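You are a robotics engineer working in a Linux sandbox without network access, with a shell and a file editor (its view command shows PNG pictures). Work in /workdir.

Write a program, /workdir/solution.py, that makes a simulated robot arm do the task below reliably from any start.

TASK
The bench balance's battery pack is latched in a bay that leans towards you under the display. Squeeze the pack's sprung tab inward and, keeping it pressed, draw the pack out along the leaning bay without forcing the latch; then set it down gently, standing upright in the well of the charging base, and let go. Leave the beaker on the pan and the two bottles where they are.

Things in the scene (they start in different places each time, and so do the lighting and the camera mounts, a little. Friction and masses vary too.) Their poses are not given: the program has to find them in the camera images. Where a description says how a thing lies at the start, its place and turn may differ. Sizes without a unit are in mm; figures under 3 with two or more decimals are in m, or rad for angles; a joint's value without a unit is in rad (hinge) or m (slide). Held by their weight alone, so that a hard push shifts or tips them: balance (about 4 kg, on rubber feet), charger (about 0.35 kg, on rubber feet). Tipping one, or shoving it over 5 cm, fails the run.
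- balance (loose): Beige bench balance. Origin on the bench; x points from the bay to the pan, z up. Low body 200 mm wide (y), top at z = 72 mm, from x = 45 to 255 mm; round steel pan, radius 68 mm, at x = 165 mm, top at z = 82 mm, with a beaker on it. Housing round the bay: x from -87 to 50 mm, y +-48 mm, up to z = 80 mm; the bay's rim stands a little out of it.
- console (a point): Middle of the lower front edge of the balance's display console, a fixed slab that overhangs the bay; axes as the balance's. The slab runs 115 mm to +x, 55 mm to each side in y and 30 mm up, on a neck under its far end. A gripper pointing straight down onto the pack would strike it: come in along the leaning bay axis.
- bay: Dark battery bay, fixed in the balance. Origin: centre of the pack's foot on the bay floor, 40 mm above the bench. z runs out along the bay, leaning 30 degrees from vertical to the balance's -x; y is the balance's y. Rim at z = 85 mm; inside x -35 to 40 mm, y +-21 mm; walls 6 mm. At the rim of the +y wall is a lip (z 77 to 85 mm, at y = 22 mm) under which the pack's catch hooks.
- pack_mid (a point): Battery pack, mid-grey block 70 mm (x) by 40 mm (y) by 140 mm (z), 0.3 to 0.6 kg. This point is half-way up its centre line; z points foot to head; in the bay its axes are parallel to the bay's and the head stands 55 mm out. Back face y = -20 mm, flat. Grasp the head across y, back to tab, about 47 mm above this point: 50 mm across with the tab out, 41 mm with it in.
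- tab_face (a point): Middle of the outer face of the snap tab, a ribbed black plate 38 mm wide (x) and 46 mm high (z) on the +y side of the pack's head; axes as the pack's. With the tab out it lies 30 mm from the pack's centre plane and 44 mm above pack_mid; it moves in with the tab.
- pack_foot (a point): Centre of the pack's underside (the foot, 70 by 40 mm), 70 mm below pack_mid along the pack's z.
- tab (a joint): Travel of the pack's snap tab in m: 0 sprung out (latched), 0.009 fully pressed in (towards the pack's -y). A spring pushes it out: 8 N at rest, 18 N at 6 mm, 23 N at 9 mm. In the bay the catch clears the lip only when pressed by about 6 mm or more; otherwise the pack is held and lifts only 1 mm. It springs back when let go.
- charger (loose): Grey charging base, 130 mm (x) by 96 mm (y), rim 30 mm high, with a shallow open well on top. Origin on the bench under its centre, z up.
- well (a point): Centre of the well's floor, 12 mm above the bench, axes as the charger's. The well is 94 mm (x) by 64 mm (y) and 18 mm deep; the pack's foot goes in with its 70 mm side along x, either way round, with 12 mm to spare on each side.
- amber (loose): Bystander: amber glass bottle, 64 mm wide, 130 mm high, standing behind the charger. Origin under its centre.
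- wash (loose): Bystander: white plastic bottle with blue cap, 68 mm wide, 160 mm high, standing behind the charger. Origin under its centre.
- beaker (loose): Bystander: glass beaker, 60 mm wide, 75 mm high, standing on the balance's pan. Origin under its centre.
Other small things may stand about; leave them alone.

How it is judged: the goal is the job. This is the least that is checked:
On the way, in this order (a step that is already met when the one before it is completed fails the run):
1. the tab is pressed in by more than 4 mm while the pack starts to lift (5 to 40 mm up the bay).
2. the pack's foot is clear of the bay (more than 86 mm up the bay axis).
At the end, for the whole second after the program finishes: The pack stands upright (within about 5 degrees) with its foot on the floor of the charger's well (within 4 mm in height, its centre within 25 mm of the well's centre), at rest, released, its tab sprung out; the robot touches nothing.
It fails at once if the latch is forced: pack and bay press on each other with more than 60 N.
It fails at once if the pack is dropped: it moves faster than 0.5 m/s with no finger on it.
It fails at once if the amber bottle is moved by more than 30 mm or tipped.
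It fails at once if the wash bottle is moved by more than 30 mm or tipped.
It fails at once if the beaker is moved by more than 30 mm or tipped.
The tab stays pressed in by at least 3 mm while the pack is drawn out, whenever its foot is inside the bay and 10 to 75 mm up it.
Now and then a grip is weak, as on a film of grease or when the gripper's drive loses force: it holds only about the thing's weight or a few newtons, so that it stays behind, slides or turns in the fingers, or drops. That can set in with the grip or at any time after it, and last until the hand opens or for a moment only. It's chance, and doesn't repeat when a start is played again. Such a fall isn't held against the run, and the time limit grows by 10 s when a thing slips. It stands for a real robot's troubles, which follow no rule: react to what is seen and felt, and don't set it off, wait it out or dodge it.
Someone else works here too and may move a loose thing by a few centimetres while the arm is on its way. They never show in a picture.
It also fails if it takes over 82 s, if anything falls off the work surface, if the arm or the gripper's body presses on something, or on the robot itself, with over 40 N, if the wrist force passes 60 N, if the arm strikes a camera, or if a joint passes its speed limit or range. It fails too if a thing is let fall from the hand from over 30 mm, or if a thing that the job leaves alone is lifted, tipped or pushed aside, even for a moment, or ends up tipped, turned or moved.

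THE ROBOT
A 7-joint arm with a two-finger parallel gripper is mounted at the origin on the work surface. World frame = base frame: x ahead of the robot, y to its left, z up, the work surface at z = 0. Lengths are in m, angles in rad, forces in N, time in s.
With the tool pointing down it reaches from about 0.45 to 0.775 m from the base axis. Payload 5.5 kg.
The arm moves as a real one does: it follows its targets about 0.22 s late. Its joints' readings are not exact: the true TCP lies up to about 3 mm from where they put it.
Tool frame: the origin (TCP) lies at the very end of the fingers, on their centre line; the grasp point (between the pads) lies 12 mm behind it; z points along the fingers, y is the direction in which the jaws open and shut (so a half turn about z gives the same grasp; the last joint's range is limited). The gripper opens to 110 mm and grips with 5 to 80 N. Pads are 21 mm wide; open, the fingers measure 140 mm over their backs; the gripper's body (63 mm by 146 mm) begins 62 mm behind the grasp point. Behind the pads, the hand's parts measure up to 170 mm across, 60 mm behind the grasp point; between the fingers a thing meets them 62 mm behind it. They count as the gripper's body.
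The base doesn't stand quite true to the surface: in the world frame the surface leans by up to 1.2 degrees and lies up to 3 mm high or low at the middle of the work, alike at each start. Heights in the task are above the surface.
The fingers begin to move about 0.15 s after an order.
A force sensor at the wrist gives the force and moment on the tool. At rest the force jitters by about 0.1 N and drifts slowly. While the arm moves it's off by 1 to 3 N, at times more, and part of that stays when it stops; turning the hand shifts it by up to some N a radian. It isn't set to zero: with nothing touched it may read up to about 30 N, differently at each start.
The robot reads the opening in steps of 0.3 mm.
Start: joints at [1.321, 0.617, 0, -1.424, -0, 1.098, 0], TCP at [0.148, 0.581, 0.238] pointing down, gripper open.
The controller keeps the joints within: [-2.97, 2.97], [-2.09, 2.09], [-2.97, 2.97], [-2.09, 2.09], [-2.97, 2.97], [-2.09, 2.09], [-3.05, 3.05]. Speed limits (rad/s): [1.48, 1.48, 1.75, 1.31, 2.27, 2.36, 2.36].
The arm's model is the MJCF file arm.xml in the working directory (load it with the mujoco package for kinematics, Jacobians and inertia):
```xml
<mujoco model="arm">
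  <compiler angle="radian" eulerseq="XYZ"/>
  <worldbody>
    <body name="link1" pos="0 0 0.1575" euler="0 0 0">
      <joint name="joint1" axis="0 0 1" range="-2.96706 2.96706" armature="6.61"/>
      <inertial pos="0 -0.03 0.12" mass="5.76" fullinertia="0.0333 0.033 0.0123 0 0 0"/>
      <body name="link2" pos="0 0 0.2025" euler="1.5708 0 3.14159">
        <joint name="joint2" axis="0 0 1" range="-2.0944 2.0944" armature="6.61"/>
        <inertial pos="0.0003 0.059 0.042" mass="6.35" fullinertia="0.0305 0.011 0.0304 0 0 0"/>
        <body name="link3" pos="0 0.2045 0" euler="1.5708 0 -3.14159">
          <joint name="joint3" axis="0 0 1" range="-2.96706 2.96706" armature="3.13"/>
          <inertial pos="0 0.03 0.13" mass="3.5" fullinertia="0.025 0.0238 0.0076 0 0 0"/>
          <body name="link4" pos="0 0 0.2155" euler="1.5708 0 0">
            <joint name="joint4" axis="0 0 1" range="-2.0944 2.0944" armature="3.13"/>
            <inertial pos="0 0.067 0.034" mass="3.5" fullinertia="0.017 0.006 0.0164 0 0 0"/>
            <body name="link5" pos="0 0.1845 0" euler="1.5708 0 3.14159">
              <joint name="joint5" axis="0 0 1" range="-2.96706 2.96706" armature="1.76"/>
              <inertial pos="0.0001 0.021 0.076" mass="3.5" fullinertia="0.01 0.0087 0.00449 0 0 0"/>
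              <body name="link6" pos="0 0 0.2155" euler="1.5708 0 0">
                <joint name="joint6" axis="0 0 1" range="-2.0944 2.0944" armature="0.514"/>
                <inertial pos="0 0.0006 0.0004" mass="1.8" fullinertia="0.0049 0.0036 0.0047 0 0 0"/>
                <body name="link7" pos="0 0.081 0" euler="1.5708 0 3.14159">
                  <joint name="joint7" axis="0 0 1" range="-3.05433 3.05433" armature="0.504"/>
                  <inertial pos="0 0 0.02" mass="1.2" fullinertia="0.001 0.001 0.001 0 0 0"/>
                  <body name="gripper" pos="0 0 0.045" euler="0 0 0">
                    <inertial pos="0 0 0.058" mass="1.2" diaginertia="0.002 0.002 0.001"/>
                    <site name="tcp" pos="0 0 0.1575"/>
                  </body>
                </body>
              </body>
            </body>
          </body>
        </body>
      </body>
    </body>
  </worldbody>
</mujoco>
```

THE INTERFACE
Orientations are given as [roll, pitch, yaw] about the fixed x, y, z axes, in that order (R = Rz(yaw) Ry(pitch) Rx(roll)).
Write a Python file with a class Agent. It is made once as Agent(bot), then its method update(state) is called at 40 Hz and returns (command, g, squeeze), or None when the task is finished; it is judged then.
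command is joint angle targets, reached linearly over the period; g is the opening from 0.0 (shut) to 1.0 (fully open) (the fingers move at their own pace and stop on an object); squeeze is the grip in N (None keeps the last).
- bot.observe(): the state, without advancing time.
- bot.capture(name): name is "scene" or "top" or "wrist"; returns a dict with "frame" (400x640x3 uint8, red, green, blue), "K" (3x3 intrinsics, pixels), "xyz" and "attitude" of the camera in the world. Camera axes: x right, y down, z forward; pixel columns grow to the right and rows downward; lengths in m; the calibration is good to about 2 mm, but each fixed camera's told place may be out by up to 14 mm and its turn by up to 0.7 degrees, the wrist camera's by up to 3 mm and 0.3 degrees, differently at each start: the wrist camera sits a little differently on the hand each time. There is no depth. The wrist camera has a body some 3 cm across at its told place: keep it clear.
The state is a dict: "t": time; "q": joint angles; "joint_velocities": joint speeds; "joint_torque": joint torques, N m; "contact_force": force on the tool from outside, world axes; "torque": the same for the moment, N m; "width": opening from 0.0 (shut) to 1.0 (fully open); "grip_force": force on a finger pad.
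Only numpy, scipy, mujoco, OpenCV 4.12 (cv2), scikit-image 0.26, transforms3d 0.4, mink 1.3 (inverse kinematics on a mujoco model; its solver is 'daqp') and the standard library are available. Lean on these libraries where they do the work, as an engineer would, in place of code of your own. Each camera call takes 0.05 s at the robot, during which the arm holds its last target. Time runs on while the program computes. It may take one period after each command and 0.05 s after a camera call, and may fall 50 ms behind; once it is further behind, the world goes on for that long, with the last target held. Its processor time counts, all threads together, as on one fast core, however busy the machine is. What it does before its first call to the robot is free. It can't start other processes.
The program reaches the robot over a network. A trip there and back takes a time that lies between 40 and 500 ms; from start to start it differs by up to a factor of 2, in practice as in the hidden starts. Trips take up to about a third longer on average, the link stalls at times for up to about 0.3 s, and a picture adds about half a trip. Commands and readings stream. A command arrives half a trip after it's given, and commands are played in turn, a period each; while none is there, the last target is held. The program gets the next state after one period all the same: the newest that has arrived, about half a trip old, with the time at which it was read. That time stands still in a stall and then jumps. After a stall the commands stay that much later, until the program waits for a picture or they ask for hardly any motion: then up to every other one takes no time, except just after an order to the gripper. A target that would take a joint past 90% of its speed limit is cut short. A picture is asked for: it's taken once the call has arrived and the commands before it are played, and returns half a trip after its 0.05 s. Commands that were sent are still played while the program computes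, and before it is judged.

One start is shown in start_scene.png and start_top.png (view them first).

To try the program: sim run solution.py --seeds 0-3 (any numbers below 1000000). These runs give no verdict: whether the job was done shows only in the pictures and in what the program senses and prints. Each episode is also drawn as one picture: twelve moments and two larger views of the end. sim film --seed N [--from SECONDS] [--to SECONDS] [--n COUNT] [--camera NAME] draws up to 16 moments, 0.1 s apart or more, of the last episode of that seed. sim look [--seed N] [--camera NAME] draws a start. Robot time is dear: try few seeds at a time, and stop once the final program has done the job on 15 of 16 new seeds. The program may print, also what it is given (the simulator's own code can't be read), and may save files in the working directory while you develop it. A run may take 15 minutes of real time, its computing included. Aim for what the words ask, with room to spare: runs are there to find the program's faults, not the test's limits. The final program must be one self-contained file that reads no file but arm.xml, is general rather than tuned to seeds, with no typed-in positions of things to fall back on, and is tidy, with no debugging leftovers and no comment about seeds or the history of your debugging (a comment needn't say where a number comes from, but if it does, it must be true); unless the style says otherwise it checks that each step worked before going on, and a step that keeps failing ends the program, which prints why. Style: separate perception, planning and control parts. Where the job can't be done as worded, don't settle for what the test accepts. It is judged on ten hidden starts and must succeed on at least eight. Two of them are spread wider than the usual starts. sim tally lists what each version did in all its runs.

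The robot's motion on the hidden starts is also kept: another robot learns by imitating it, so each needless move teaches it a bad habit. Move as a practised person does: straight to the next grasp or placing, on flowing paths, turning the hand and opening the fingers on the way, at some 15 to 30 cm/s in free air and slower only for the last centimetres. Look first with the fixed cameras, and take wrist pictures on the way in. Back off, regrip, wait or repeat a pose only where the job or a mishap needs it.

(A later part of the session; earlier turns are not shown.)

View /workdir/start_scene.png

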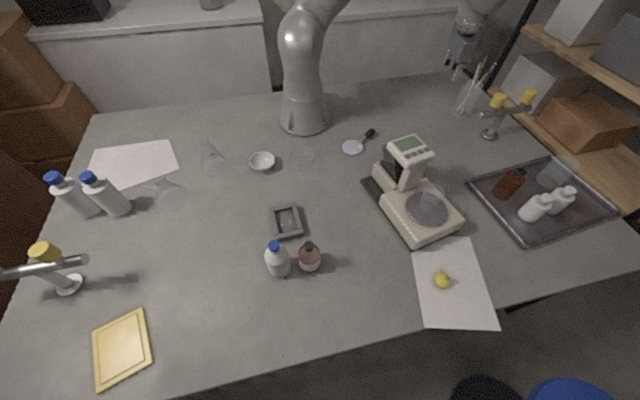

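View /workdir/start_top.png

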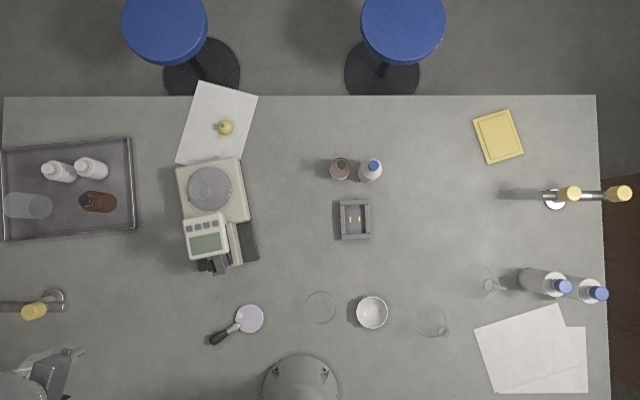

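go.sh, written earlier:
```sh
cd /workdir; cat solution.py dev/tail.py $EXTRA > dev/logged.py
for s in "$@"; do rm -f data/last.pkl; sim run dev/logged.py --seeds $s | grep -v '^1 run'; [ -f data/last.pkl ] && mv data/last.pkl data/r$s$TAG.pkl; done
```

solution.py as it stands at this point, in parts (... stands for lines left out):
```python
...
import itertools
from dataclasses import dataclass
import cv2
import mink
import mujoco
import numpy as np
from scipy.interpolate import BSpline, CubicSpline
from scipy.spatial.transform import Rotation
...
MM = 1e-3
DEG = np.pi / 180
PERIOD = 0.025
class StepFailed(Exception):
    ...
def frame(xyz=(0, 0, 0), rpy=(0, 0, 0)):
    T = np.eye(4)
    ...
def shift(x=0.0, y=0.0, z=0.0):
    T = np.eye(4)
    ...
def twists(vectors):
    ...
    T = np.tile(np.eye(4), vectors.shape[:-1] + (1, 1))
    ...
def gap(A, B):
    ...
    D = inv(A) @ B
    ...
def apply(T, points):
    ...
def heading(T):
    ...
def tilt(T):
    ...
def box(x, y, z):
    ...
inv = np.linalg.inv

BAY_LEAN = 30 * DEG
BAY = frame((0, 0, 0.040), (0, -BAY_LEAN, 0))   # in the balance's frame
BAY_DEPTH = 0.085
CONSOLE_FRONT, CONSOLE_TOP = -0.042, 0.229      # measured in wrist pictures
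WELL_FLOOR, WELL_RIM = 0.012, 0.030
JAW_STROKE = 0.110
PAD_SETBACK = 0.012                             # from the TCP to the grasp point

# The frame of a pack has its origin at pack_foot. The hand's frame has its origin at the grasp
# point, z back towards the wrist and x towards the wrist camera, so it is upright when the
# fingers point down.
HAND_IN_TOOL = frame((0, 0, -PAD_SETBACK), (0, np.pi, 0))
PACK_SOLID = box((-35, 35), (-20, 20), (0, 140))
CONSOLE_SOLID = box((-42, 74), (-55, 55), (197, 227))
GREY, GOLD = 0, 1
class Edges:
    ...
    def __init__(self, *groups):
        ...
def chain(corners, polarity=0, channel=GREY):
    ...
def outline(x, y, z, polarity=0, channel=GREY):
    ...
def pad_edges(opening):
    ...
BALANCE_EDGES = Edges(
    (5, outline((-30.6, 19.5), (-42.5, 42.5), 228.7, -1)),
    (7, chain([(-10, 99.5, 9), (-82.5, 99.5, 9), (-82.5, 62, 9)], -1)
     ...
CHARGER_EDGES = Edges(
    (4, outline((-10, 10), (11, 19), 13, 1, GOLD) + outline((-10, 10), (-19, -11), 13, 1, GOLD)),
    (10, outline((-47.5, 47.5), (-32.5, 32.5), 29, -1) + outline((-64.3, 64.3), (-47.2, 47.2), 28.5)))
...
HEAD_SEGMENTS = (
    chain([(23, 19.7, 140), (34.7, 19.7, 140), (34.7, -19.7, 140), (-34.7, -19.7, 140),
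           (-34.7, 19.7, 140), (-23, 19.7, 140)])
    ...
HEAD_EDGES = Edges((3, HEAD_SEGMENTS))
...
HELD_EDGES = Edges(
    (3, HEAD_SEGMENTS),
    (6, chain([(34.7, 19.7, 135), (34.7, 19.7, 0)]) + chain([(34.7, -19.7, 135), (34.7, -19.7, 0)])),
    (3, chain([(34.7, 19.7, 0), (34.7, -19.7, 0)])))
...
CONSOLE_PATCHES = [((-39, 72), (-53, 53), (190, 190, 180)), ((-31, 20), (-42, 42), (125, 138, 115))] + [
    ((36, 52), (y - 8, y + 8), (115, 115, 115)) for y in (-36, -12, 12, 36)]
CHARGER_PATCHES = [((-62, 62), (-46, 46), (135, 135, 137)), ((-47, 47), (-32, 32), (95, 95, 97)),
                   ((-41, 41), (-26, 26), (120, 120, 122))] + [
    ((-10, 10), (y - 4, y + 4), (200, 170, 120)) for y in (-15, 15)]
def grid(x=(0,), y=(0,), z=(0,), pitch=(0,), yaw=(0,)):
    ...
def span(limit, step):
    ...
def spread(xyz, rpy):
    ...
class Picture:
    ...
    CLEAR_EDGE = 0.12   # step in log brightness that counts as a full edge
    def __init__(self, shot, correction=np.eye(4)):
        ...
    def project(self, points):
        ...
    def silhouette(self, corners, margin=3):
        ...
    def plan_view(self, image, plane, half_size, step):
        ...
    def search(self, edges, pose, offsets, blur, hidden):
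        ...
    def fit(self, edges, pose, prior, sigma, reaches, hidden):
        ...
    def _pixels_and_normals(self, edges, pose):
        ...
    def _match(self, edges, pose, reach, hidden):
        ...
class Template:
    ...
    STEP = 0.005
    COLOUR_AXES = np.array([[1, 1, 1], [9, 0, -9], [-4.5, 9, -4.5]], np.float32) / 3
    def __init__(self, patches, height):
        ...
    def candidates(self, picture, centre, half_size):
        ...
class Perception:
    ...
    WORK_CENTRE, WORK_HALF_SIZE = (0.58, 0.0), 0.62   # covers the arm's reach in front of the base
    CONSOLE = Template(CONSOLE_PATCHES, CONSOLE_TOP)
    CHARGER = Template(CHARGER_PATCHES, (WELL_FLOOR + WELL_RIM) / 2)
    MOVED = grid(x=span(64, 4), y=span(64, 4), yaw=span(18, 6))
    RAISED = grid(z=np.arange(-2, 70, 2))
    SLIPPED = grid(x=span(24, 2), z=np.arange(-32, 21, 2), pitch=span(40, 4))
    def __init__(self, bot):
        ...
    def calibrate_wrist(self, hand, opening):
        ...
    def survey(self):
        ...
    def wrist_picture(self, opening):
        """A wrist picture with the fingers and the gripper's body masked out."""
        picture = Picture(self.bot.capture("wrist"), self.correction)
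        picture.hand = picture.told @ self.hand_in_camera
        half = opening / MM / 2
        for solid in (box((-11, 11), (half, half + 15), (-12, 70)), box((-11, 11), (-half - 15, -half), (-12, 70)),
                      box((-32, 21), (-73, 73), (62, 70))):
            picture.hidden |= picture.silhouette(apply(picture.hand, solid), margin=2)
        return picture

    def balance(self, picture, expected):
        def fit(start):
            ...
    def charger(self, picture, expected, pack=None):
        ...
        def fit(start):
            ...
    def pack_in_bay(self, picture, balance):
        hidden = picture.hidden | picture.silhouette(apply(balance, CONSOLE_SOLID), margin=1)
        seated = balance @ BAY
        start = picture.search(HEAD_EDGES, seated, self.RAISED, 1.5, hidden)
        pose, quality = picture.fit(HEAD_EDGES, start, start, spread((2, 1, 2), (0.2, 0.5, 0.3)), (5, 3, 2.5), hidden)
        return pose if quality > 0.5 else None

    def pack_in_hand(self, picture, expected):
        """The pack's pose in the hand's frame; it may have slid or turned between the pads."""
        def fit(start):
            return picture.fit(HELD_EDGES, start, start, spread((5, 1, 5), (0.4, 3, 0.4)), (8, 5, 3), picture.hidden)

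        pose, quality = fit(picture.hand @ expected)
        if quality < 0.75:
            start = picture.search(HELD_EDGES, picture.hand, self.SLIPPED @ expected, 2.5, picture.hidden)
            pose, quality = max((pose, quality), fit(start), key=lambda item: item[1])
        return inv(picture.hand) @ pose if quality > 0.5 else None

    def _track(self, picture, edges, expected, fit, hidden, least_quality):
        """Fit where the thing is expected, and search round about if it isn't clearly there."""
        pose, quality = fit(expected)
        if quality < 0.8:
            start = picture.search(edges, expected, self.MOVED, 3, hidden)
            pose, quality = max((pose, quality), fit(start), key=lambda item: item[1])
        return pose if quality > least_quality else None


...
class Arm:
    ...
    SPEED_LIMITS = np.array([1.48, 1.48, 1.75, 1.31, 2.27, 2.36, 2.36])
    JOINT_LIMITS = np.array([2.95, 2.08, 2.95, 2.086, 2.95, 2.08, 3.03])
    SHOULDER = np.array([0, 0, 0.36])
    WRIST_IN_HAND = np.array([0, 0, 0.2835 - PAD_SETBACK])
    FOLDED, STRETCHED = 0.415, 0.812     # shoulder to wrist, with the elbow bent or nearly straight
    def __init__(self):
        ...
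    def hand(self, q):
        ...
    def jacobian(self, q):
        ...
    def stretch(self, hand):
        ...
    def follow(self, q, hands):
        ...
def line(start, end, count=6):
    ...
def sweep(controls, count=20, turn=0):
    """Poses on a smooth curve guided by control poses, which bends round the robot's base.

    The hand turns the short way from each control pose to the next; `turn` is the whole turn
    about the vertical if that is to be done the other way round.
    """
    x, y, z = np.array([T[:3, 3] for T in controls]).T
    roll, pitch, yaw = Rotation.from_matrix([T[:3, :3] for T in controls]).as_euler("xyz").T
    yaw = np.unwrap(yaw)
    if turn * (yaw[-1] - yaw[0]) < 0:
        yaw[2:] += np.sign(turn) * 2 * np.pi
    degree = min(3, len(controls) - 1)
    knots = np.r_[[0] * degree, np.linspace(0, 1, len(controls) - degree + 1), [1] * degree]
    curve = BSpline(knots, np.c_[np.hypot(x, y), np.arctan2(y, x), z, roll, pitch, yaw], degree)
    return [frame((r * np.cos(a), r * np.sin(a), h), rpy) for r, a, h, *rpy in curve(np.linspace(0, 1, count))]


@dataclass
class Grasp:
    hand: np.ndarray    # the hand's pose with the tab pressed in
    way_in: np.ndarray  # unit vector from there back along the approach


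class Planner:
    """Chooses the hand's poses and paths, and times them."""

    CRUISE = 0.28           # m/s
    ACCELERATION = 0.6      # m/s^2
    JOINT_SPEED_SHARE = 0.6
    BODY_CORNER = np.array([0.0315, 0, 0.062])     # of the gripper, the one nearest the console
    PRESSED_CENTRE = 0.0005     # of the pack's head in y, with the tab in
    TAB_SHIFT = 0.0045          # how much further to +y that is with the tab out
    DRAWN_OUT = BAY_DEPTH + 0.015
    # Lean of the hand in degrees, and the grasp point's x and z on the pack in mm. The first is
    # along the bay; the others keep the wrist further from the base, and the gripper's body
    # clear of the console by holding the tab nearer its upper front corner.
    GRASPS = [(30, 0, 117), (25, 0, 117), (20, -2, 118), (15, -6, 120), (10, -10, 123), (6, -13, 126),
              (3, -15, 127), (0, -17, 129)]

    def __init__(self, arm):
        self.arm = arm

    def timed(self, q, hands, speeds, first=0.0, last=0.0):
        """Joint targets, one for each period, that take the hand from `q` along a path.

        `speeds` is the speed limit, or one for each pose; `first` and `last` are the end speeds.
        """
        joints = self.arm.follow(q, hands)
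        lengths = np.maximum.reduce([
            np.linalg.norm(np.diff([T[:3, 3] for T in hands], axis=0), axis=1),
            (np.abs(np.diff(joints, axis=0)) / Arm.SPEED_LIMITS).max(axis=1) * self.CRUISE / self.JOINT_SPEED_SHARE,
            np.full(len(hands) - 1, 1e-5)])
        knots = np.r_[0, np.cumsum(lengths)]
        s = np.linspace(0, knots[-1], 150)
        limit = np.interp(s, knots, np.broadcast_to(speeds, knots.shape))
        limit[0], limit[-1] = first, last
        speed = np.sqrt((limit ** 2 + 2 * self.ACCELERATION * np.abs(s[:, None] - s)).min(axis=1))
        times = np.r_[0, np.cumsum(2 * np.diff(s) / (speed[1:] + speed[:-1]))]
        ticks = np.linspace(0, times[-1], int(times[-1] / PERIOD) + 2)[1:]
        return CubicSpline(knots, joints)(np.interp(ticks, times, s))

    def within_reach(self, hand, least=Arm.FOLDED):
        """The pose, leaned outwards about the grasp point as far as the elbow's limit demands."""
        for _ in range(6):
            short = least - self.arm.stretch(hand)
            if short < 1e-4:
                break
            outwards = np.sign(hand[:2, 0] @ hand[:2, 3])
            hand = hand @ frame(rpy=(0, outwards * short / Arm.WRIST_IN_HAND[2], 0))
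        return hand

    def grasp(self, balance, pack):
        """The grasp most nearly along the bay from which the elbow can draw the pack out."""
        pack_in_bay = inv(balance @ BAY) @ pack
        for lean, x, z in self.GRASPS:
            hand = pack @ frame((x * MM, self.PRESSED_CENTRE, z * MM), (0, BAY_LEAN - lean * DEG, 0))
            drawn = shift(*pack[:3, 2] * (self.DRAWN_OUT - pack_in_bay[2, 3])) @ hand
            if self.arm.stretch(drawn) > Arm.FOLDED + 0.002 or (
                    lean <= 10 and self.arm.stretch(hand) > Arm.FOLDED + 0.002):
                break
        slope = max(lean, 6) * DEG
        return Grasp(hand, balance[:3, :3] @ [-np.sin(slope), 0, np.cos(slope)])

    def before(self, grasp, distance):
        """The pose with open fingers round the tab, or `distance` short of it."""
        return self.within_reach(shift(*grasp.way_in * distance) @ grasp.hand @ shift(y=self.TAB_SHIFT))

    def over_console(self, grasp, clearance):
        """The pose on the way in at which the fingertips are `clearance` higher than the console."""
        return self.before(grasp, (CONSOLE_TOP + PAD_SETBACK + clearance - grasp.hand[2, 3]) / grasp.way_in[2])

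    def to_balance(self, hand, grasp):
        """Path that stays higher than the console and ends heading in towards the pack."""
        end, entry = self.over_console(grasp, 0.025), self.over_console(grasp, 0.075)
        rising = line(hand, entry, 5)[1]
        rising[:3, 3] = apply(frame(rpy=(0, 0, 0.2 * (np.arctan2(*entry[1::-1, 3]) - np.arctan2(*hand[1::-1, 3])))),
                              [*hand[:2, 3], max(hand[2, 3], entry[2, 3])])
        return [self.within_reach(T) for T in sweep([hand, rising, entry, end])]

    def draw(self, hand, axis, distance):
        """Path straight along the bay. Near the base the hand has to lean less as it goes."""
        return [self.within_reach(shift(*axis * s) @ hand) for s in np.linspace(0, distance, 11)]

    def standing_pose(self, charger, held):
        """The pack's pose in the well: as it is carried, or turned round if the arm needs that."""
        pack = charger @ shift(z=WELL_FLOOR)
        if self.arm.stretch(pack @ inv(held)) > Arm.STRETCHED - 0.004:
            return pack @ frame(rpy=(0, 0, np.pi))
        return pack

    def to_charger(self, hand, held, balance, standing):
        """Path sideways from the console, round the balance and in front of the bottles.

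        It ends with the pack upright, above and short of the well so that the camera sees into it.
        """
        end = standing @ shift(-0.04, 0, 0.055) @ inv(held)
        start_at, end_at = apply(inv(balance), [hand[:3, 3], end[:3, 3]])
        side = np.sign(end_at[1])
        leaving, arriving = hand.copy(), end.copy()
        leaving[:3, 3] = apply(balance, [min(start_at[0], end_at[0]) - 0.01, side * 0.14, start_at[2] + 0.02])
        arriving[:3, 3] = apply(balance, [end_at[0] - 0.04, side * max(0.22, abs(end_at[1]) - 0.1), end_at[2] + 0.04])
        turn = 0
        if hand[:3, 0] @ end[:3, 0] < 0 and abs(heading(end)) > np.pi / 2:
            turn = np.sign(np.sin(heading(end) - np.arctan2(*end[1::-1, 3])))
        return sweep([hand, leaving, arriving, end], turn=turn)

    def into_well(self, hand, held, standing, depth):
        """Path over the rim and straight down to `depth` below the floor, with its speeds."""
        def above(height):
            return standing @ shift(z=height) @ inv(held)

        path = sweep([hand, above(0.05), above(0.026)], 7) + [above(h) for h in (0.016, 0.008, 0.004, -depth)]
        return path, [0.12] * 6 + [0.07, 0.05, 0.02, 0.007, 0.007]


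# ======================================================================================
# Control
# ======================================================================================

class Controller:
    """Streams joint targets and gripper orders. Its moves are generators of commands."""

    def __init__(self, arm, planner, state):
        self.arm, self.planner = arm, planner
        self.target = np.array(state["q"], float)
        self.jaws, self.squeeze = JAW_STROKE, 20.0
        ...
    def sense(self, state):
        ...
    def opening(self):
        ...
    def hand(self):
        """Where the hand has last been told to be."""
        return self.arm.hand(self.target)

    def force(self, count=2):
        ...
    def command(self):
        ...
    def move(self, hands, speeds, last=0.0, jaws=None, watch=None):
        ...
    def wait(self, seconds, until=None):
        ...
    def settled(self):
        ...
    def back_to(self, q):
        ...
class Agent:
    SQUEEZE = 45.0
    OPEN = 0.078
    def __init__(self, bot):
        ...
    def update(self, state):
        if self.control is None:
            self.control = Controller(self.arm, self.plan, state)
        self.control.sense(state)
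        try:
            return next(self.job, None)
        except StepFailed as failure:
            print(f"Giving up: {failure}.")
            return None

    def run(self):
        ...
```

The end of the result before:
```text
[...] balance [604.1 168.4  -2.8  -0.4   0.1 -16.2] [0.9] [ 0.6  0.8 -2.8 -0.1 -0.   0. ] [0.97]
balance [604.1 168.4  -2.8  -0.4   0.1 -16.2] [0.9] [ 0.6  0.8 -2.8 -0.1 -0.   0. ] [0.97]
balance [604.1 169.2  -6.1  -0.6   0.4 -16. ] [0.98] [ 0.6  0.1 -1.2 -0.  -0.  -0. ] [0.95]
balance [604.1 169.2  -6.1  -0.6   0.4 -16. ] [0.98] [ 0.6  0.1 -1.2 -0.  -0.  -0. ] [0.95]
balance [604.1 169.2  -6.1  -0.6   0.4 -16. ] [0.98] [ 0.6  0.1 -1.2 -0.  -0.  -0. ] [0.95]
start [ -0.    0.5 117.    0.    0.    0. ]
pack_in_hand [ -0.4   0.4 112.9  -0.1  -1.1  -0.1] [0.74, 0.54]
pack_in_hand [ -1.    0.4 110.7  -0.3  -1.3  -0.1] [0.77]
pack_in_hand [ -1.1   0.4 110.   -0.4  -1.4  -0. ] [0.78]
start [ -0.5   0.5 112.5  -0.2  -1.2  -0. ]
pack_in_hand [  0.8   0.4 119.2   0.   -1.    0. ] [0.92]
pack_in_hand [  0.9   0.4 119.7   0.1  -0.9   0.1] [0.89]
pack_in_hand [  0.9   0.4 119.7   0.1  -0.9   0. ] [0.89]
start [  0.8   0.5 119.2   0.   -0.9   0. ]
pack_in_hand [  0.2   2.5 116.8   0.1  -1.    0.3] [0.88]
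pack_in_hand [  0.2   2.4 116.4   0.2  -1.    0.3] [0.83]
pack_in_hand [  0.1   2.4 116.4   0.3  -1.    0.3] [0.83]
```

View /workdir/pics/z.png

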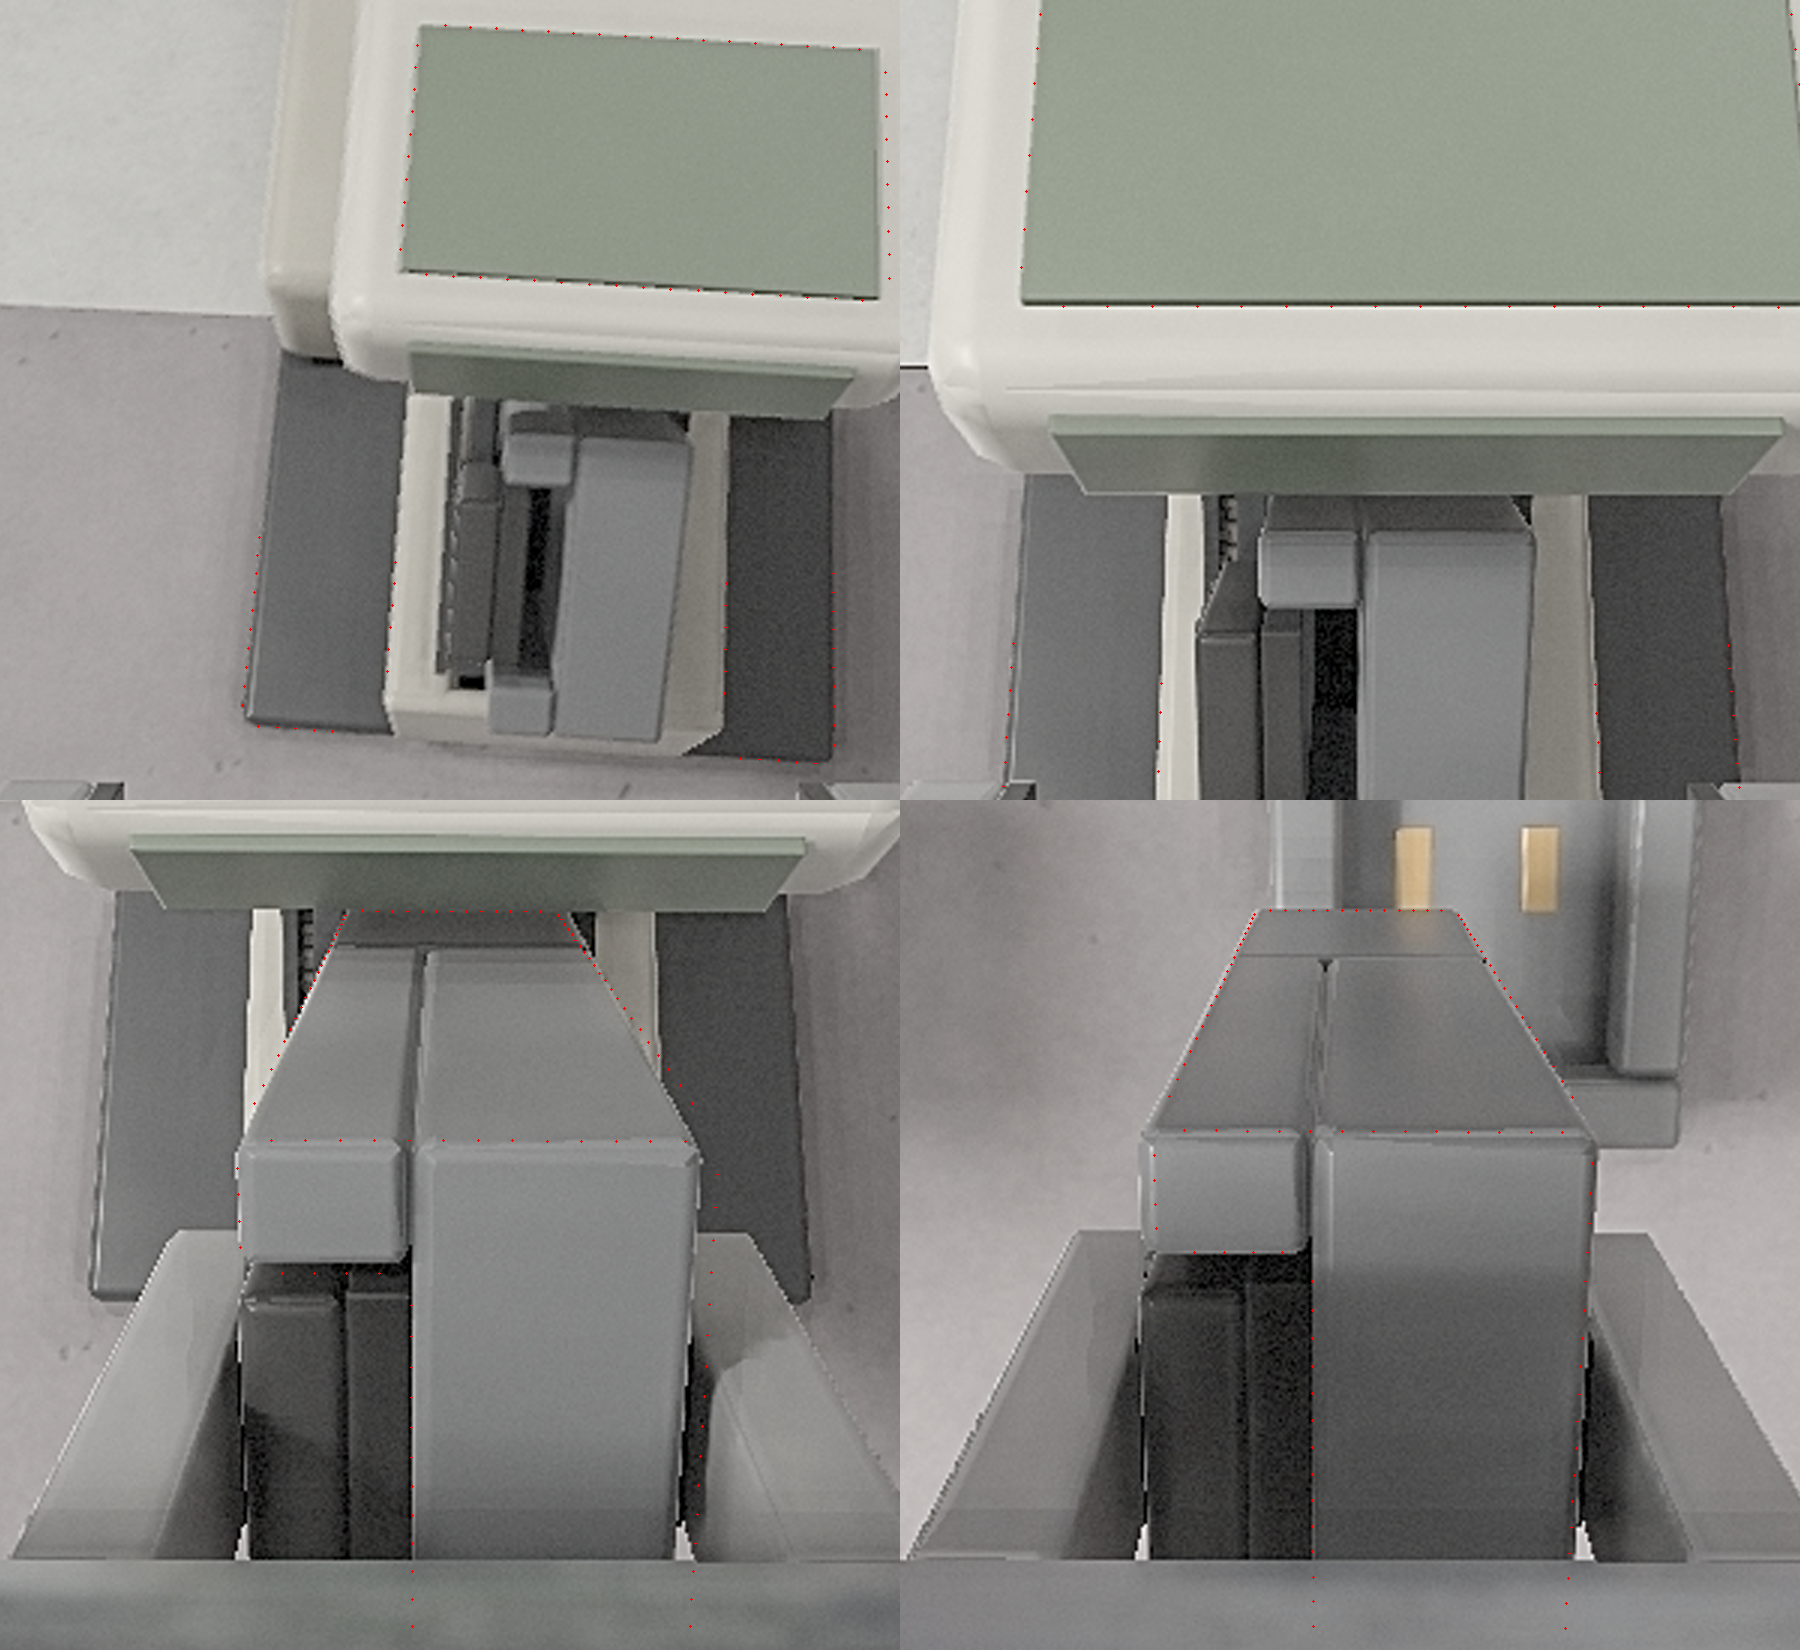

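```bash
cd /workdir; python - <<'E'
s=open('dev/p1.py').read()
a=s.index("    def pack_in_hand");b=s.index("    def _track")
s=s[:a]+'''    def pack_in_hand(self, picture, expected, balance=None):
        """The pack's pose in the hand's frame; it may have slid or turned between the pads.

        `balance` is given when its console may hide the pack's foot.
        """
        hidden = picture.hidden
        if balance is not None:
            hidden = hidden | picture.silhouette(apply(balance, CONSOLE_SOLID), margin=6)
        expected = expected.copy()
        expected[1, 3] = PACK_HALF_THICKNESS - max(picture.opening, PRESSED_WIDTH) / 2

        def fit(start, sigma):
            return picture.fit(HELD_EDGES, start, start, sigma, (4, 3, 2.5), hidden)

        pose, quality = fit(picture.hand @ expected, spread((2, 0.5, 0.4), (0.3, 1, 0.3)))
        if quality < 0.7:
            start = picture.search(HELD_EDGES, picture.hand, self.SLIPPED @ expected, 2, hidden)
            slipped, better = fit(start, spread((3, 0.5, 2), (0.3, 2, 0.3)))
            if better > quality + 0.1:
                pose, quality = slipped, better
        return inv(picture.hand) @ pose if quality > 0.45 else None

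    def standing_pack(self, picture, expected):
        pose, quality = picture.fit(HELD_EDGES, expected, expected, spread((4, 4, 1), (1, 2, 2)), (12, 7, 4, 2.5),
                                    picture.hidden)
        return pose if quality > 0.5 else None

'''+s[b:]
s=s.replace("        picture.hand = picture.told @ self.hand_in_camera\n","        picture.hand, picture.opening = picture.told @ self.hand_in_camera, opening\n")
open('dev/p1.py','w').write(s)
s=open('dev/p0.py').read()
s=s.replace("JAW_STROKE = 0.110\n","PACK_HALF_THICKNESS = 0.020\nPRESSED_WIDTH, SPRUNG_WIDTH = 0.041, 0.050      # across the pack's head with the tab in and out\nJAW_STROKE = 0.110\n")
open('dev/p0.py','w').write(s)
s=open('dev/p2.py').read()
a=s.index("    def into_well")
s=s[:a]+'''    def set_down(self, hand, held, standing):
        """Path over the well's rim and straight down to a little below the floor, with its speeds."""
        def above(height):
            return standing @ shift(z=height) @ inv(held)

        path = sweep([hand, above(0.05), above(0.026)], 7) + [above(h) for h in (0.016, 0.007, 0.003, -0.012)]
        return path, [0.15] * 6 + [0.08, 0.05, 0.02, 0.005, 0.005]


'''
s=s.replace('''    def draw(self''','''    def way_in(self, hand, grasp, distance):
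        """Path that joins the line of approach and ends `distance` short of the grasp."""
        end = self.before(grasp, distance)
        halfway = self.before(grasp, distance + 0.55 * (hand[:3, 3] - end[:3, 3]) @ grasp.way_in)
        return [self.within_reach(T) for T in sweep([hand, halfway, end], 8)]

    def draw(self''')
s=s.replace("        return sweep([hand, leaving, arriving, end], turn=turn)","        return [self.within_reach(T) for T in sweep([hand, leaving, arriving, end], turn=turn)]")
s=s.replace("    BODY_CORNER = np.array([0.0315, 0, 0.062])     # of the gripper, the one nearest the console\n","")
open('dev/p2.py','w').write(s)
E
cat > dev/p3.py <<'E'
# ======================================================================================
# Control
# ======================================================================================

class Controller:
    """Streams joint targets and gripper orders. Its moves are generators of commands."""

    def __init__(self, arm, planner, state):
        self.arm, self.planner = arm, planner
        self.target = np.array(state["q"], float)
        self.jaws, self.squeeze = JAW_STROKE, 20.0
        self.speed = 0.0
        self.states = [state]

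    def sense(self, state):
        self.states = self.states[-23:] + [state]

    @property
    def opening(self):
        return self.states[-1]["width"] * JAW_STROKE

    @property
    def hand(self):
        """Where the hand has last been told to be."""
        return self.arm.hand(self.target)

    def steady_force(self):
        """The force reading of a moment ago, against which a new contact shows."""
        return np.median([state["contact_force"] for state in self.states[:-4] or self.states], axis=0)

    def force_change(self, reference=None):
        return self.states[-1]["contact_force"] - (self.steady_force() if reference is None else reference)

    def command(self):
        return self.target, self.jaws / JAW_STROKE, self.squeeze

    def move(self, hands, speeds, last=0.0, jaws=None, until=None):
        """Follow a path, changing the opening on the way. Returns True if `until` cut it short."""
        targets = self.planner.timed(self.target, hands, speeds, self.speed, last)
        openings = np.linspace(self.jaws, self.jaws if jaws is None else jaws, len(targets) + 1)[1:]
        for self.target, self.jaws in zip(targets, openings):
            yield self.command()
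            if until and until():
                self.speed = 0.0
                return True
        self.speed = last
        return False

    def guarded_move(self, hands, speeds, force, **options):
        """Follow a path, but stay where a contact of over `force` is met. Returns True if one was."""
        def touched():
            return np.linalg.norm(self.force_change()) > force

        if not (yield from self.move(hands, speeds, until=touched, **options)):
            return False
        yield from self.recall()
        return True

    def recall(self):
        """Take back the targets that the arm, which lags, had not reached at its last reading."""
        q = self.states[-1]["q"]
        count = 1 + int((np.abs(q - self.target) / Arm.SPEED_LIMITS).max() / 0.4 / PERIOD)
        for self.target in np.linspace(self.target, q, count + 1)[1:]:
            yield self.command()

    def wait(self, seconds, until=None):
        """Hold still. Returns True as soon as `until` is met."""
        self.speed = 0.0
        for _ in range(round(seconds / PERIOD)):
            if until and until():
                return True
            yield self.command()
        return False

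    def open(self, opening):
        self.jaws = opening
        if not (yield from self.wait(2.0, until=lambda: self.opening > opening - 0.012)):
            raise StepFailed("the gripper does not open")


# ======================================================================================
# The job
# ======================================================================================

class Agent:
    TRIES = 4
    OPEN, SHUT = 0.078, 0.030   # openings; the fingers only reach SHUT if they hold nothing
    FIRM_GRIP = 45.0            # N, twice what presses the tab fully in

    def __init__(self, bot):
        self.arm = Arm()
        self.plan = Planner(self.arm)
        self.see = Perception(bot)
        self.control = None
        self.balance = self.charger = None
        self.held = None        # the pack's pose in the hand's frame
        self.job = self.run()

    def update(self, state):
        if self.control is None:
            self.control = Controller(self.arm, self.plan, state)
        self.control.sense(state)
        try:
            return next(self.job, None)
        except StepFailed as failure:
            print(f"Giving up: {failure}.")
            return None

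    def run(self):
        self.see.calibrate_wrist(self.control.hand, self.control.opening)
        self.balance, self.charger = self.see.survey()
        if self.balance is None or self.charger is None:
            raise StepFailed("the top camera does not show both the balance and the charger")
        yield from self.go_to_balance()
        yield from self.take_out()
        yield from self.carry()
        yield from self.set_down()
        print("The pack stands in the charger's well.")

    def picture(self):
        return self.see.wrist_picture(self.control.opening)

    def tab_pressed(self):
        return -0.004 < self.control.opening - PRESSED_WIDTH < 0.002

    def hand_empty(self):
        return self.control.opening < PRESSED_WIDTH - 0.005

    # ---- taking the pack out ----

    def go_to_balance(self):
        control, plan = self.control, self.plan
        grasp = plan.grasp(self.balance, self.balance @ BAY)
        if (yield from control.guarded_move(plan.to_balance(control.hand, grasp), plan.CRUISE, 20,
                                            last=0.06, jaws=self.OPEN)):
            raise StepFailed("the hand met something on its way to the balance")

    def look_into_bay(self):
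        """Update the balance's pose; returns the pack's, or None."""
        picture = self.picture()
        balance = self.see.balance(picture, self.balance)
        if balance is None:
            return None
        self.balance = balance
        return self.see.pack_in_bay(picture, balance)

    def take_out(self):
        for _ in range(self.TRIES):
            pack = yield from self.reach_round_tab()
            if pack is not None and (yield from self.squeeze_tab(pack)) and (yield from self.draw_out(pack)):
                return
            yield from self.control.open(self.OPEN)
            grasp = self.plan.grasp(self.balance, self.balance @ BAY)
            clearance = 0.025 if pack is not None else 0.09
            yield from self.control.move(line(self.control.hand, self.plan.over_console(grasp, clearance)), 0.2)
        raise StepFailed("the pack would not come out of the bay")

    def reach_round_tab(self):
        """Close in on the pack, looking twice. Returns its pose, or None if that didn't work."""
        control, plan = self.control, self.plan
        for distance, speed, last, jaws in ((0.05, 0.2, 0.05, self.OPEN), (0.0, 0.12, 0.0, SPRUNG_WIDTH + 0.008)):
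            pack = self.look_into_bay()
            if pack is None:
                print("The pack is not in view in the bay.")
                return None
            path = plan.way_in(control.hand, plan.grasp(self.balance, pack), distance)
            if (yield from control.guarded_move(path, speed, 10, last=last, jaws=jaws)):
                print("The hand met something on its way in.")
                return None
        return pack

    def squeeze_tab(self, pack):
        """Close the fingers while shifting the hand, so that the one on the pack's back stays put."""
        control = self.control
        control.squeeze, control.jaws = self.FIRM_GRIP, SPRUNG_WIDTH + 0.002
        pressed = self.plan.grasp(self.balance, pack).hand
        yield from control.move(line(control.hand, self.plan.within_reach(pressed), 3), 0.009,
                                jaws=PRESSED_WIDTH - 0.001)
        control.jaws = self.SHUT
        if (yield from control.wait(1.0, until=lambda: self.tab_pressed()
                                    and control.states[-1]["grip_force"] > 0.7 * self.FIRM_GRIP)):
            return True
        print(f"The tab is not pressed in: the fingers are {control.opening / MM:.0f} mm apart.")
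        return False

    def draw_out(self, pack):
        """Draw the pack along the bay. If it doesn't come cleanly, leave it in and return False."""
        control, plan = self.control, self.plan
        bay, start, unloaded = self.balance @ BAY, control.hand, control.states[-1]["contact_force"]
        distance = plan.DRAWN_OUT - (inv(bay) @ pack)[2, 3]
        stopped = yield from control.move(
            plan.draw(start, bay[:3, 2], distance), [0.03, 0.06] + [0.12] * 9,
            until=lambda: not self.tab_pressed() or np.linalg.norm(control.force_change(unloaded)) > 28)
        if stopped:
            yield from control.recall()
        drawn = bay[:3, 2] @ (control.hand - start)[:3, 3]
        expected = inv(control.hand) @ pack @ shift(z=drawn)
        self.held = None if self.hand_empty() else self.see.pack_in_hand(self.picture(), expected, self.balance)
        if self.held is None:
            print("The pack stayed behind.")
            return False
        in_bay = inv(bay) @ control.hand @ self.held
        if not stopped and in_bay[2, 3] > plan.DRAWN_OUT - 0.006:
            return True
        if in_bay[2, 3] > BAY_DEPTH - 0.01 and tilt(in_bay) > 5 * DEG:
            print("The pack turned in the fingers as it left the bay.")
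            yield from control.move(plan.draw(control.hand, np.array([0, 0, 1]), 0.02), 0.1)
            return True
        print("The pack slipped or stuck; putting it back to grip it again.")
        control.squeeze = 20.0
        if in_bay[2, 3] > 0.004:
            yield from control.guarded_move(plan.draw(control.hand, -bay[:3, 2], in_bay[2, 3] - 0.002),
                                            [0.06] * 8 + [0.04, 0.02, 0.01], 8)
        return False

    # ---- standing it in the charger ----

    def carry(self):
        control, plan = self.control, self.plan
        self.charger[2, 3] = self.balance[2, 3]
        path = plan.to_charger(control.hand, self.held, self.balance, plan.standing_pose(self.charger, self.held))
        yield from control.move(path, plan.CRUISE, last=0.05, until=self.hand_empty)

    def look_at_well(self):
        """Update the poses of the charger and of the pack in the hand; returns the pack's in the well."""
        picture = self.picture()
        if self.hand_empty():
            raise StepFailed("the pack was dropped")
        held = self.see.pack_in_hand(picture, self.held)
        self.held = self.held if held is None else held
        charger = self.see.charger(picture, self.charger, picture.hand @ self.held)
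        if charger is None:
            return None
        self.charger = charger
        return inv(charger @ shift(z=WELL_FLOOR)) @ self.control.hand @ self.held

    def set_down(self):
        control, plan = self.control, self.plan
        for _ in range(self.TRIES):
            if self.look_at_well() is not None:
                # A light grip lets the pack slide in the fingers rather than be rammed down.
                control.squeeze = 12.0 + 350 * abs(inv(self.held)[0, 3])
                standing = plan.standing_pose(self.charger, self.held)
                yield from control.guarded_move(*plan.set_down(control.hand, self.held @ shift(y=-0.003), standing), 4)
                seat = self.look_at_well()
                if seat is not None and np.all(np.abs(seat[:3, 3]) < [0.012, 0.012, 0.008]) and tilt(seat) < 4 * DEG:
                    return (yield from self.let_go())
            print("The pack is not seated in the well; trying again.")
            yield from control.move(plan.to_well(control.hand, self.held, self.charger), 0.15)
        raise StepFailed("the pack could not be seated in the well")

    def let_go(self):
        control = self.control
        pack = control.hand @ self.held
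        yield from control.wait(0.1)
        yield from control.open(self.OPEN)
        yield from control.move(line(control.hand, self.plan.within_reach(control.hand @ shift(z=0.08))), 0.18)
        if self.see.standing_pack(self.picture(), pack) is None:
            raise StepFailed("the pack is not seen standing in the well")
E
cat dev/p[0-3].py > solution.py; bash dev/go.sh 3 5 7 0 2>&1
```

```text
seed 3: stopped at 16.02 s: the program stopped with an error, or used up its computing time (16.02 s, 0.24 s of it while the program computed)
  peaks (forces smoothed over 0.04 s; joint_speed as a share of its limit): {'wrist_N': 37.77, 'joint_speed': 0.47}
  printed:
    Traceback (most recent call last):
      File "/workdir/dev/logged.py", line 921, in update
        try: r=_A.update(s,st);_LOG[-1][1]=r
               ~~~~~~~~~^^^^^^
      File "/workdir/dev/logged.py", line 731, in update
        return next(self.job, None)
      File "/workdir/dev/logged.py", line 744, in run
        yield from self.set_down()
      File "/workdir/dev/logged.py", line 876, in set_down
        yield from control.move(plan.to_well(control.hand, self.held, self.charger), 0.15)
                                ^^^^^^^^^^^^
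    AttributeError: 'Planner' object has no attribute 'to_well'
    0.0 survey [array([ 483.7, -169. ,    0. ,   -0. ,    0. ,    3.7]), array([519.5, 261.3,  -0. ,   0. ,   0. , -13.3])] [0.84, 0.83, 0.45, 0.33, 0.0, 0.86, 0.87, 0.1, 0.17, 0.19]
    4.4 balance [ 477.8 -161.3   -4.5   -0.3    0.8    3.6] [0.84]
    4.4 pack_in_bay [ 0.2  0.3 -0.5 -0.   0.   0. ] [0.89]
    5.3 balance [ 478.  -160.9   -4.7   -0.3    0.7    3.6] [0.68, 0.68]
    5.3 pack_in_bay [-0.1  0.  -0.9  0.   0.  -0. ] [1.0]
    7.5 pack_in_hand [ 21.7   0.4 120.3   0.1  53.1   0.1] [0.41, 0.71]
    The pack slipped or stuck; putting it back to grip it again.
    9.3 balance [ 478.  -161.2   -4.5   -0.3    0.9    3.6] [0.68, 0.68]
    9.3 pack_in_bay [ 0.1 -1.2  3.8  0.1 -0.2  0.1] [0.94]
    10.2 balance [ 477.9 -160.9   -4.6   -0.3    0.7    3.6] [0.62, 0.62]
    10.2 pack_in_bay [ 0.3 -1.2  3.7  0.1 -0.2  0.1] [1.0]
    13.2 pack_in_hand [-15.7   0.5 127.   -0.1  29.2  -0.1] [0.69, 0.71]
    15.5 pack_in_hand [-13.4   0.5 127.9   0.1  24.1   0.1] [0.33, 0.74]
    15.5 charger None [0.26, 0.51]
    The pack is not seated in the well; trying again.
seed 3 drawn, picture: /workdir/pics/film_16_3.png
seed 5: ran (15.63 s, 0.17 s of it while the program computed)
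  peaks (forces smoothed over 0.04 s; joint_speed as a share of its limit): {'wrist_N': 1.76, 'joint_speed': 0.3}
  printed:
    0.0 survey [array([ 459. , -164.2,    0. ,   -0. ,    0. ,   -9.1]), array([472.8, 338.5,  -0. ,  -0. ,  -0. , -18.9])] [0.99, 0.99, 0.29, 0.36, 0.28, 0.79, 0.16, 0.24, 0.2, 0.15]
    4.3 balance [ 454.2 -167.6   -4.7   -0.3    0.8   -8.4] [0.82]
    4.3 pack_in_bay [ 0.4 -0.1 -0.1  0.   0.   0. ] [0.76]
    5.2 balance None [0.58, 0.58]
    The pack is not in view in the bay.
    6.5 balance [ 454.1 -167.8   -4.1   -0.4    0.8   -8.3] [0.87]
    6.5 pack_in_bay [ 0.1 -0.1 -0.8  0.  -0.1 -0. ] [0.94]
    7.7 balance None [0.57, 0.57]
    The pack is not in view in the bay.
    9.0 balance [ 454.1 -167.8   -4.    -0.4    0.8   -8.4] [0.87]
    9.0 pack_in_bay [ 0.1 -0.2 -0.7  0.  -0.1  0. ] [0.95]
    10.3 balance None [0.58, 0.58]
    The pack is not in view in the bay.
    11.6 balance [ 454.2 -167.9   -4.    -0.4    0.8   -8.3] [0.87]
    11.6 pack_in_bay [-0.6 -0.1 -1.7  0.  -0.2  0. ] [0.89]
    12.9 balance None [0.58, 0.58]
    The pack is not in view in the bay.
    Giving up: the pack would not come out of the bay.
seed 5 drawn, picture: /workdir/pics/film_17_5.png
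seed 7: stopped at 17.83 s: the program stopped with an error, or used up its computing time (17.83 s, 0.2 s of it while the program computed)
  peaks (forces smoothed over 0.04 s; joint_speed as a share of its limit): {'wrist_N': 36.91, 'joint_speed': 0.57}
  printed:
    Traceback (most recent call last):
      File "/workdir/dev/logged.py", line 921, in update
        try: r=_A.update(s,st);_LOG[-1][1]=r
               ~~~~~~~~~^^^^^^
      File "/workdir/dev/logged.py", line 731, in update
        return next(self.job, None)
      File "/workdir/dev/logged.py", line 744, in run
        yield from self.set_down()
      File "/workdir/dev/logged.py", line 876, in set_down
        yield from control.move(plan.to_well(control.hand, self.held, self.charger), 0.15)
                                ^^^^^^^^^^^^
    AttributeError: 'Planner' object has no attribute 'to_well'
    0.0 survey [array([ 435.4, -301.7,    0. ,   -0. ,    0. ,  -10.3]), array([559. , 399.4,   0. ,   0. ,   0. ,  13.3])] [0.93, 0.93, 0.93, 0.44, 0.41, 0.94, 0.93, 0.88, 0.17, 0.18]
    4.7 balance [ 429.3 -300.1   -3.7   -0.5    0.8  -10.6] [0.81]
    4.7 pack_in_bay [-0.   0.1 -0.9  0.  -0.1  0. ] [0.82]
    5.6 balance [ 429.4 -299.3   -4.1   -0.5    0.6  -10.6] [0.76, 0.76]
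    5.6 pack_in_bay [ 0.4  0.1 -0.8  0.  -0.1  0. ] [1.0]
    7.5 pack_in_hand [ 29.7   0.6 120.7  -0.1  53.3  -0.1] [0.27, 0.76]
    The pack slipped or stuck; putting it back to grip it again.
    9.0 balance [ 429.3 -299.9   -3.9   -0.5    0.6  -10.7] [0.88]
    9.0 pack_in_bay None [0.4]
    The pack is not in view in the bay.
    9.8 balance [ 428.8 -300.1   -3.5   -0.5    0.9  -10.5] [0.97]
    9.8 pack_in_bay [ 1.1 -0.8  3.1  0.1  0.   0. ] [0.99]
    11.0 balance [ 429.5 -299.3   -4.    -0.5    0.7  -10.4] [0.71, 0.71]
    11.0 pack_in_bay [ 0.6 -0.9  2.1  0.1 -0.1  0. ] [0.98]
    13.9 pack_in_hand [-10.6   0.3 123.    0.   22.9  -0.1] [0.74]
    17.3 pack_in_hand [  4.9   0.7 108.4  -0.1 -16.7   0. ] [0.25, 0.9]
    17.3 charger [561.5 402.5  -4.8  -0.   -0.   12.9] [0.83]
    17.6 pack_in_hand [  4.8   3.7 108.4   0.2 -16.7   0.2] [0.94]
    17.6 charger [560.5 402.4  -5.2  -0.   -0.   12.9] [0.8]
    The pack is not seated in the well; trying again.
seed 7 drawn, picture: /workdir/pics/film_18_7.png
seed 0: stopped at 19.66 s: the program stopped with an error, or used up its computing time (19.66 s, 0.17 s of it while the program computed)
  peaks (forces smoothed over 0.04 s; joint_speed as a share of its limit): {'wrist_N': 45.4, 'joint_speed': 0.59}
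  printed:
    Traceback (most recent call last):
      File "/workdir/dev/logged.py", line 921, in update
        try: r=_A.update(s,st);_LOG[-1][1]=r
               ~~~~~~~~~^^^^^^
      File "/workdir/dev/logged.py", line 731, in update
        return next(self.job, None)
      File "/workdir/dev/logged.py", line 744, in run
        yield from self.set_down()
      File "/workdir/dev/logged.py", line 876, in set_down
        yield from control.move(plan.to_well(control.hand, self.held, self.charger), 0.15)
                                ^^^^^^^^^^^^
    AttributeError: 'Planner' object has no attribute 'to_well'
    0.0 survey [array([614.3, 239.6,   0. ,   0. ,  -0. , -19.2]), array([707.8, -67.7,  -0. ,  -0. ,   0. ,   8.4])] [0.83, 0.8, 0.89, 0.0, 0.0, 0.88, 0.88, 0.88, 0.83, 0.49]
    2.7 balance [603.5 237.   -3.5  -0.4   0.2 -19.1] [0.89]
    2.7 pack_in_bay [ 0.6 -0.  -2.8  0.   0.  -0. ] [0.8]
    3.7 balance [603.7 237.1  -6.   -0.4   0.4 -19. ] [1.0]
    3.7 pack_in_bay [ 0.4 -0.1 -1.5  0.  -0.   0. ] [0.88]
    5.8 pack_in_hand [ -0.1   0.3 117.1   0.1  -0.    0. ] [0.71]
    The pack slipped or stuck; putting it back to grip it again.
    7.6 balance [603.3 237.   -5.6  -0.4   0.5 -19.1] [1.0]
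    7.6 pack_in_bay [ 0.5 -0.8 -2.   0.1 -0.   0. ] [0.82]
    8.6 balance [603.7 237.1  -6.   -0.4   0.4 -19. ] [1.0]
    8.6 pack_in_bay [ 0.5  0.2 -1.3 -0.  -0.  -0. ] [0.9]
    10.7 pack_in_hand [  9.4   0.5 101.   -0.  -19.2   0.1] [0.68, 0.92]
    The pack slipped or stuck; putting it back to grip it again.
    12.6 balance [603.5 237.2  -5.6  -0.4   0.4 -19.1] [1.0]
    12.6 pack_in_bay [ 0.3 -1.2  0.9  0.1  0.   0. ] [0.88]
    13.6 balance [603.6 237.2  -6.   -0.4   0.4 -19. ] [1.0]
    13.6 pack_in_bay [ 0.4 -1.1  1.7  0.1  0.  -0. ] [0.85]
    16.4 pack_in_hand [  0.2   0.3 117.1   0.   -0.2  -0.1] [0.9]
    18.8 pack_in_hand [  2.2   0.4 118.9   0.  -16.3   0.1] [0.26, 0.91]
    18.8 charger [703.2 -68.8  -6.    0.    0.    9.3] [0.67, 0.66]
    19.3 pack_in_hand [  2.2   3.3 118.9   0.  -16.2   0.4] [0.93]
    19.3 charger [703.  -68.8  -4.8  -0.    0.   10.3] [0.68, 0.68]
    The pack is not seated in the well; trying again.
seed 0 drawn, picture: /workdir/pics/film_19_0.png
```

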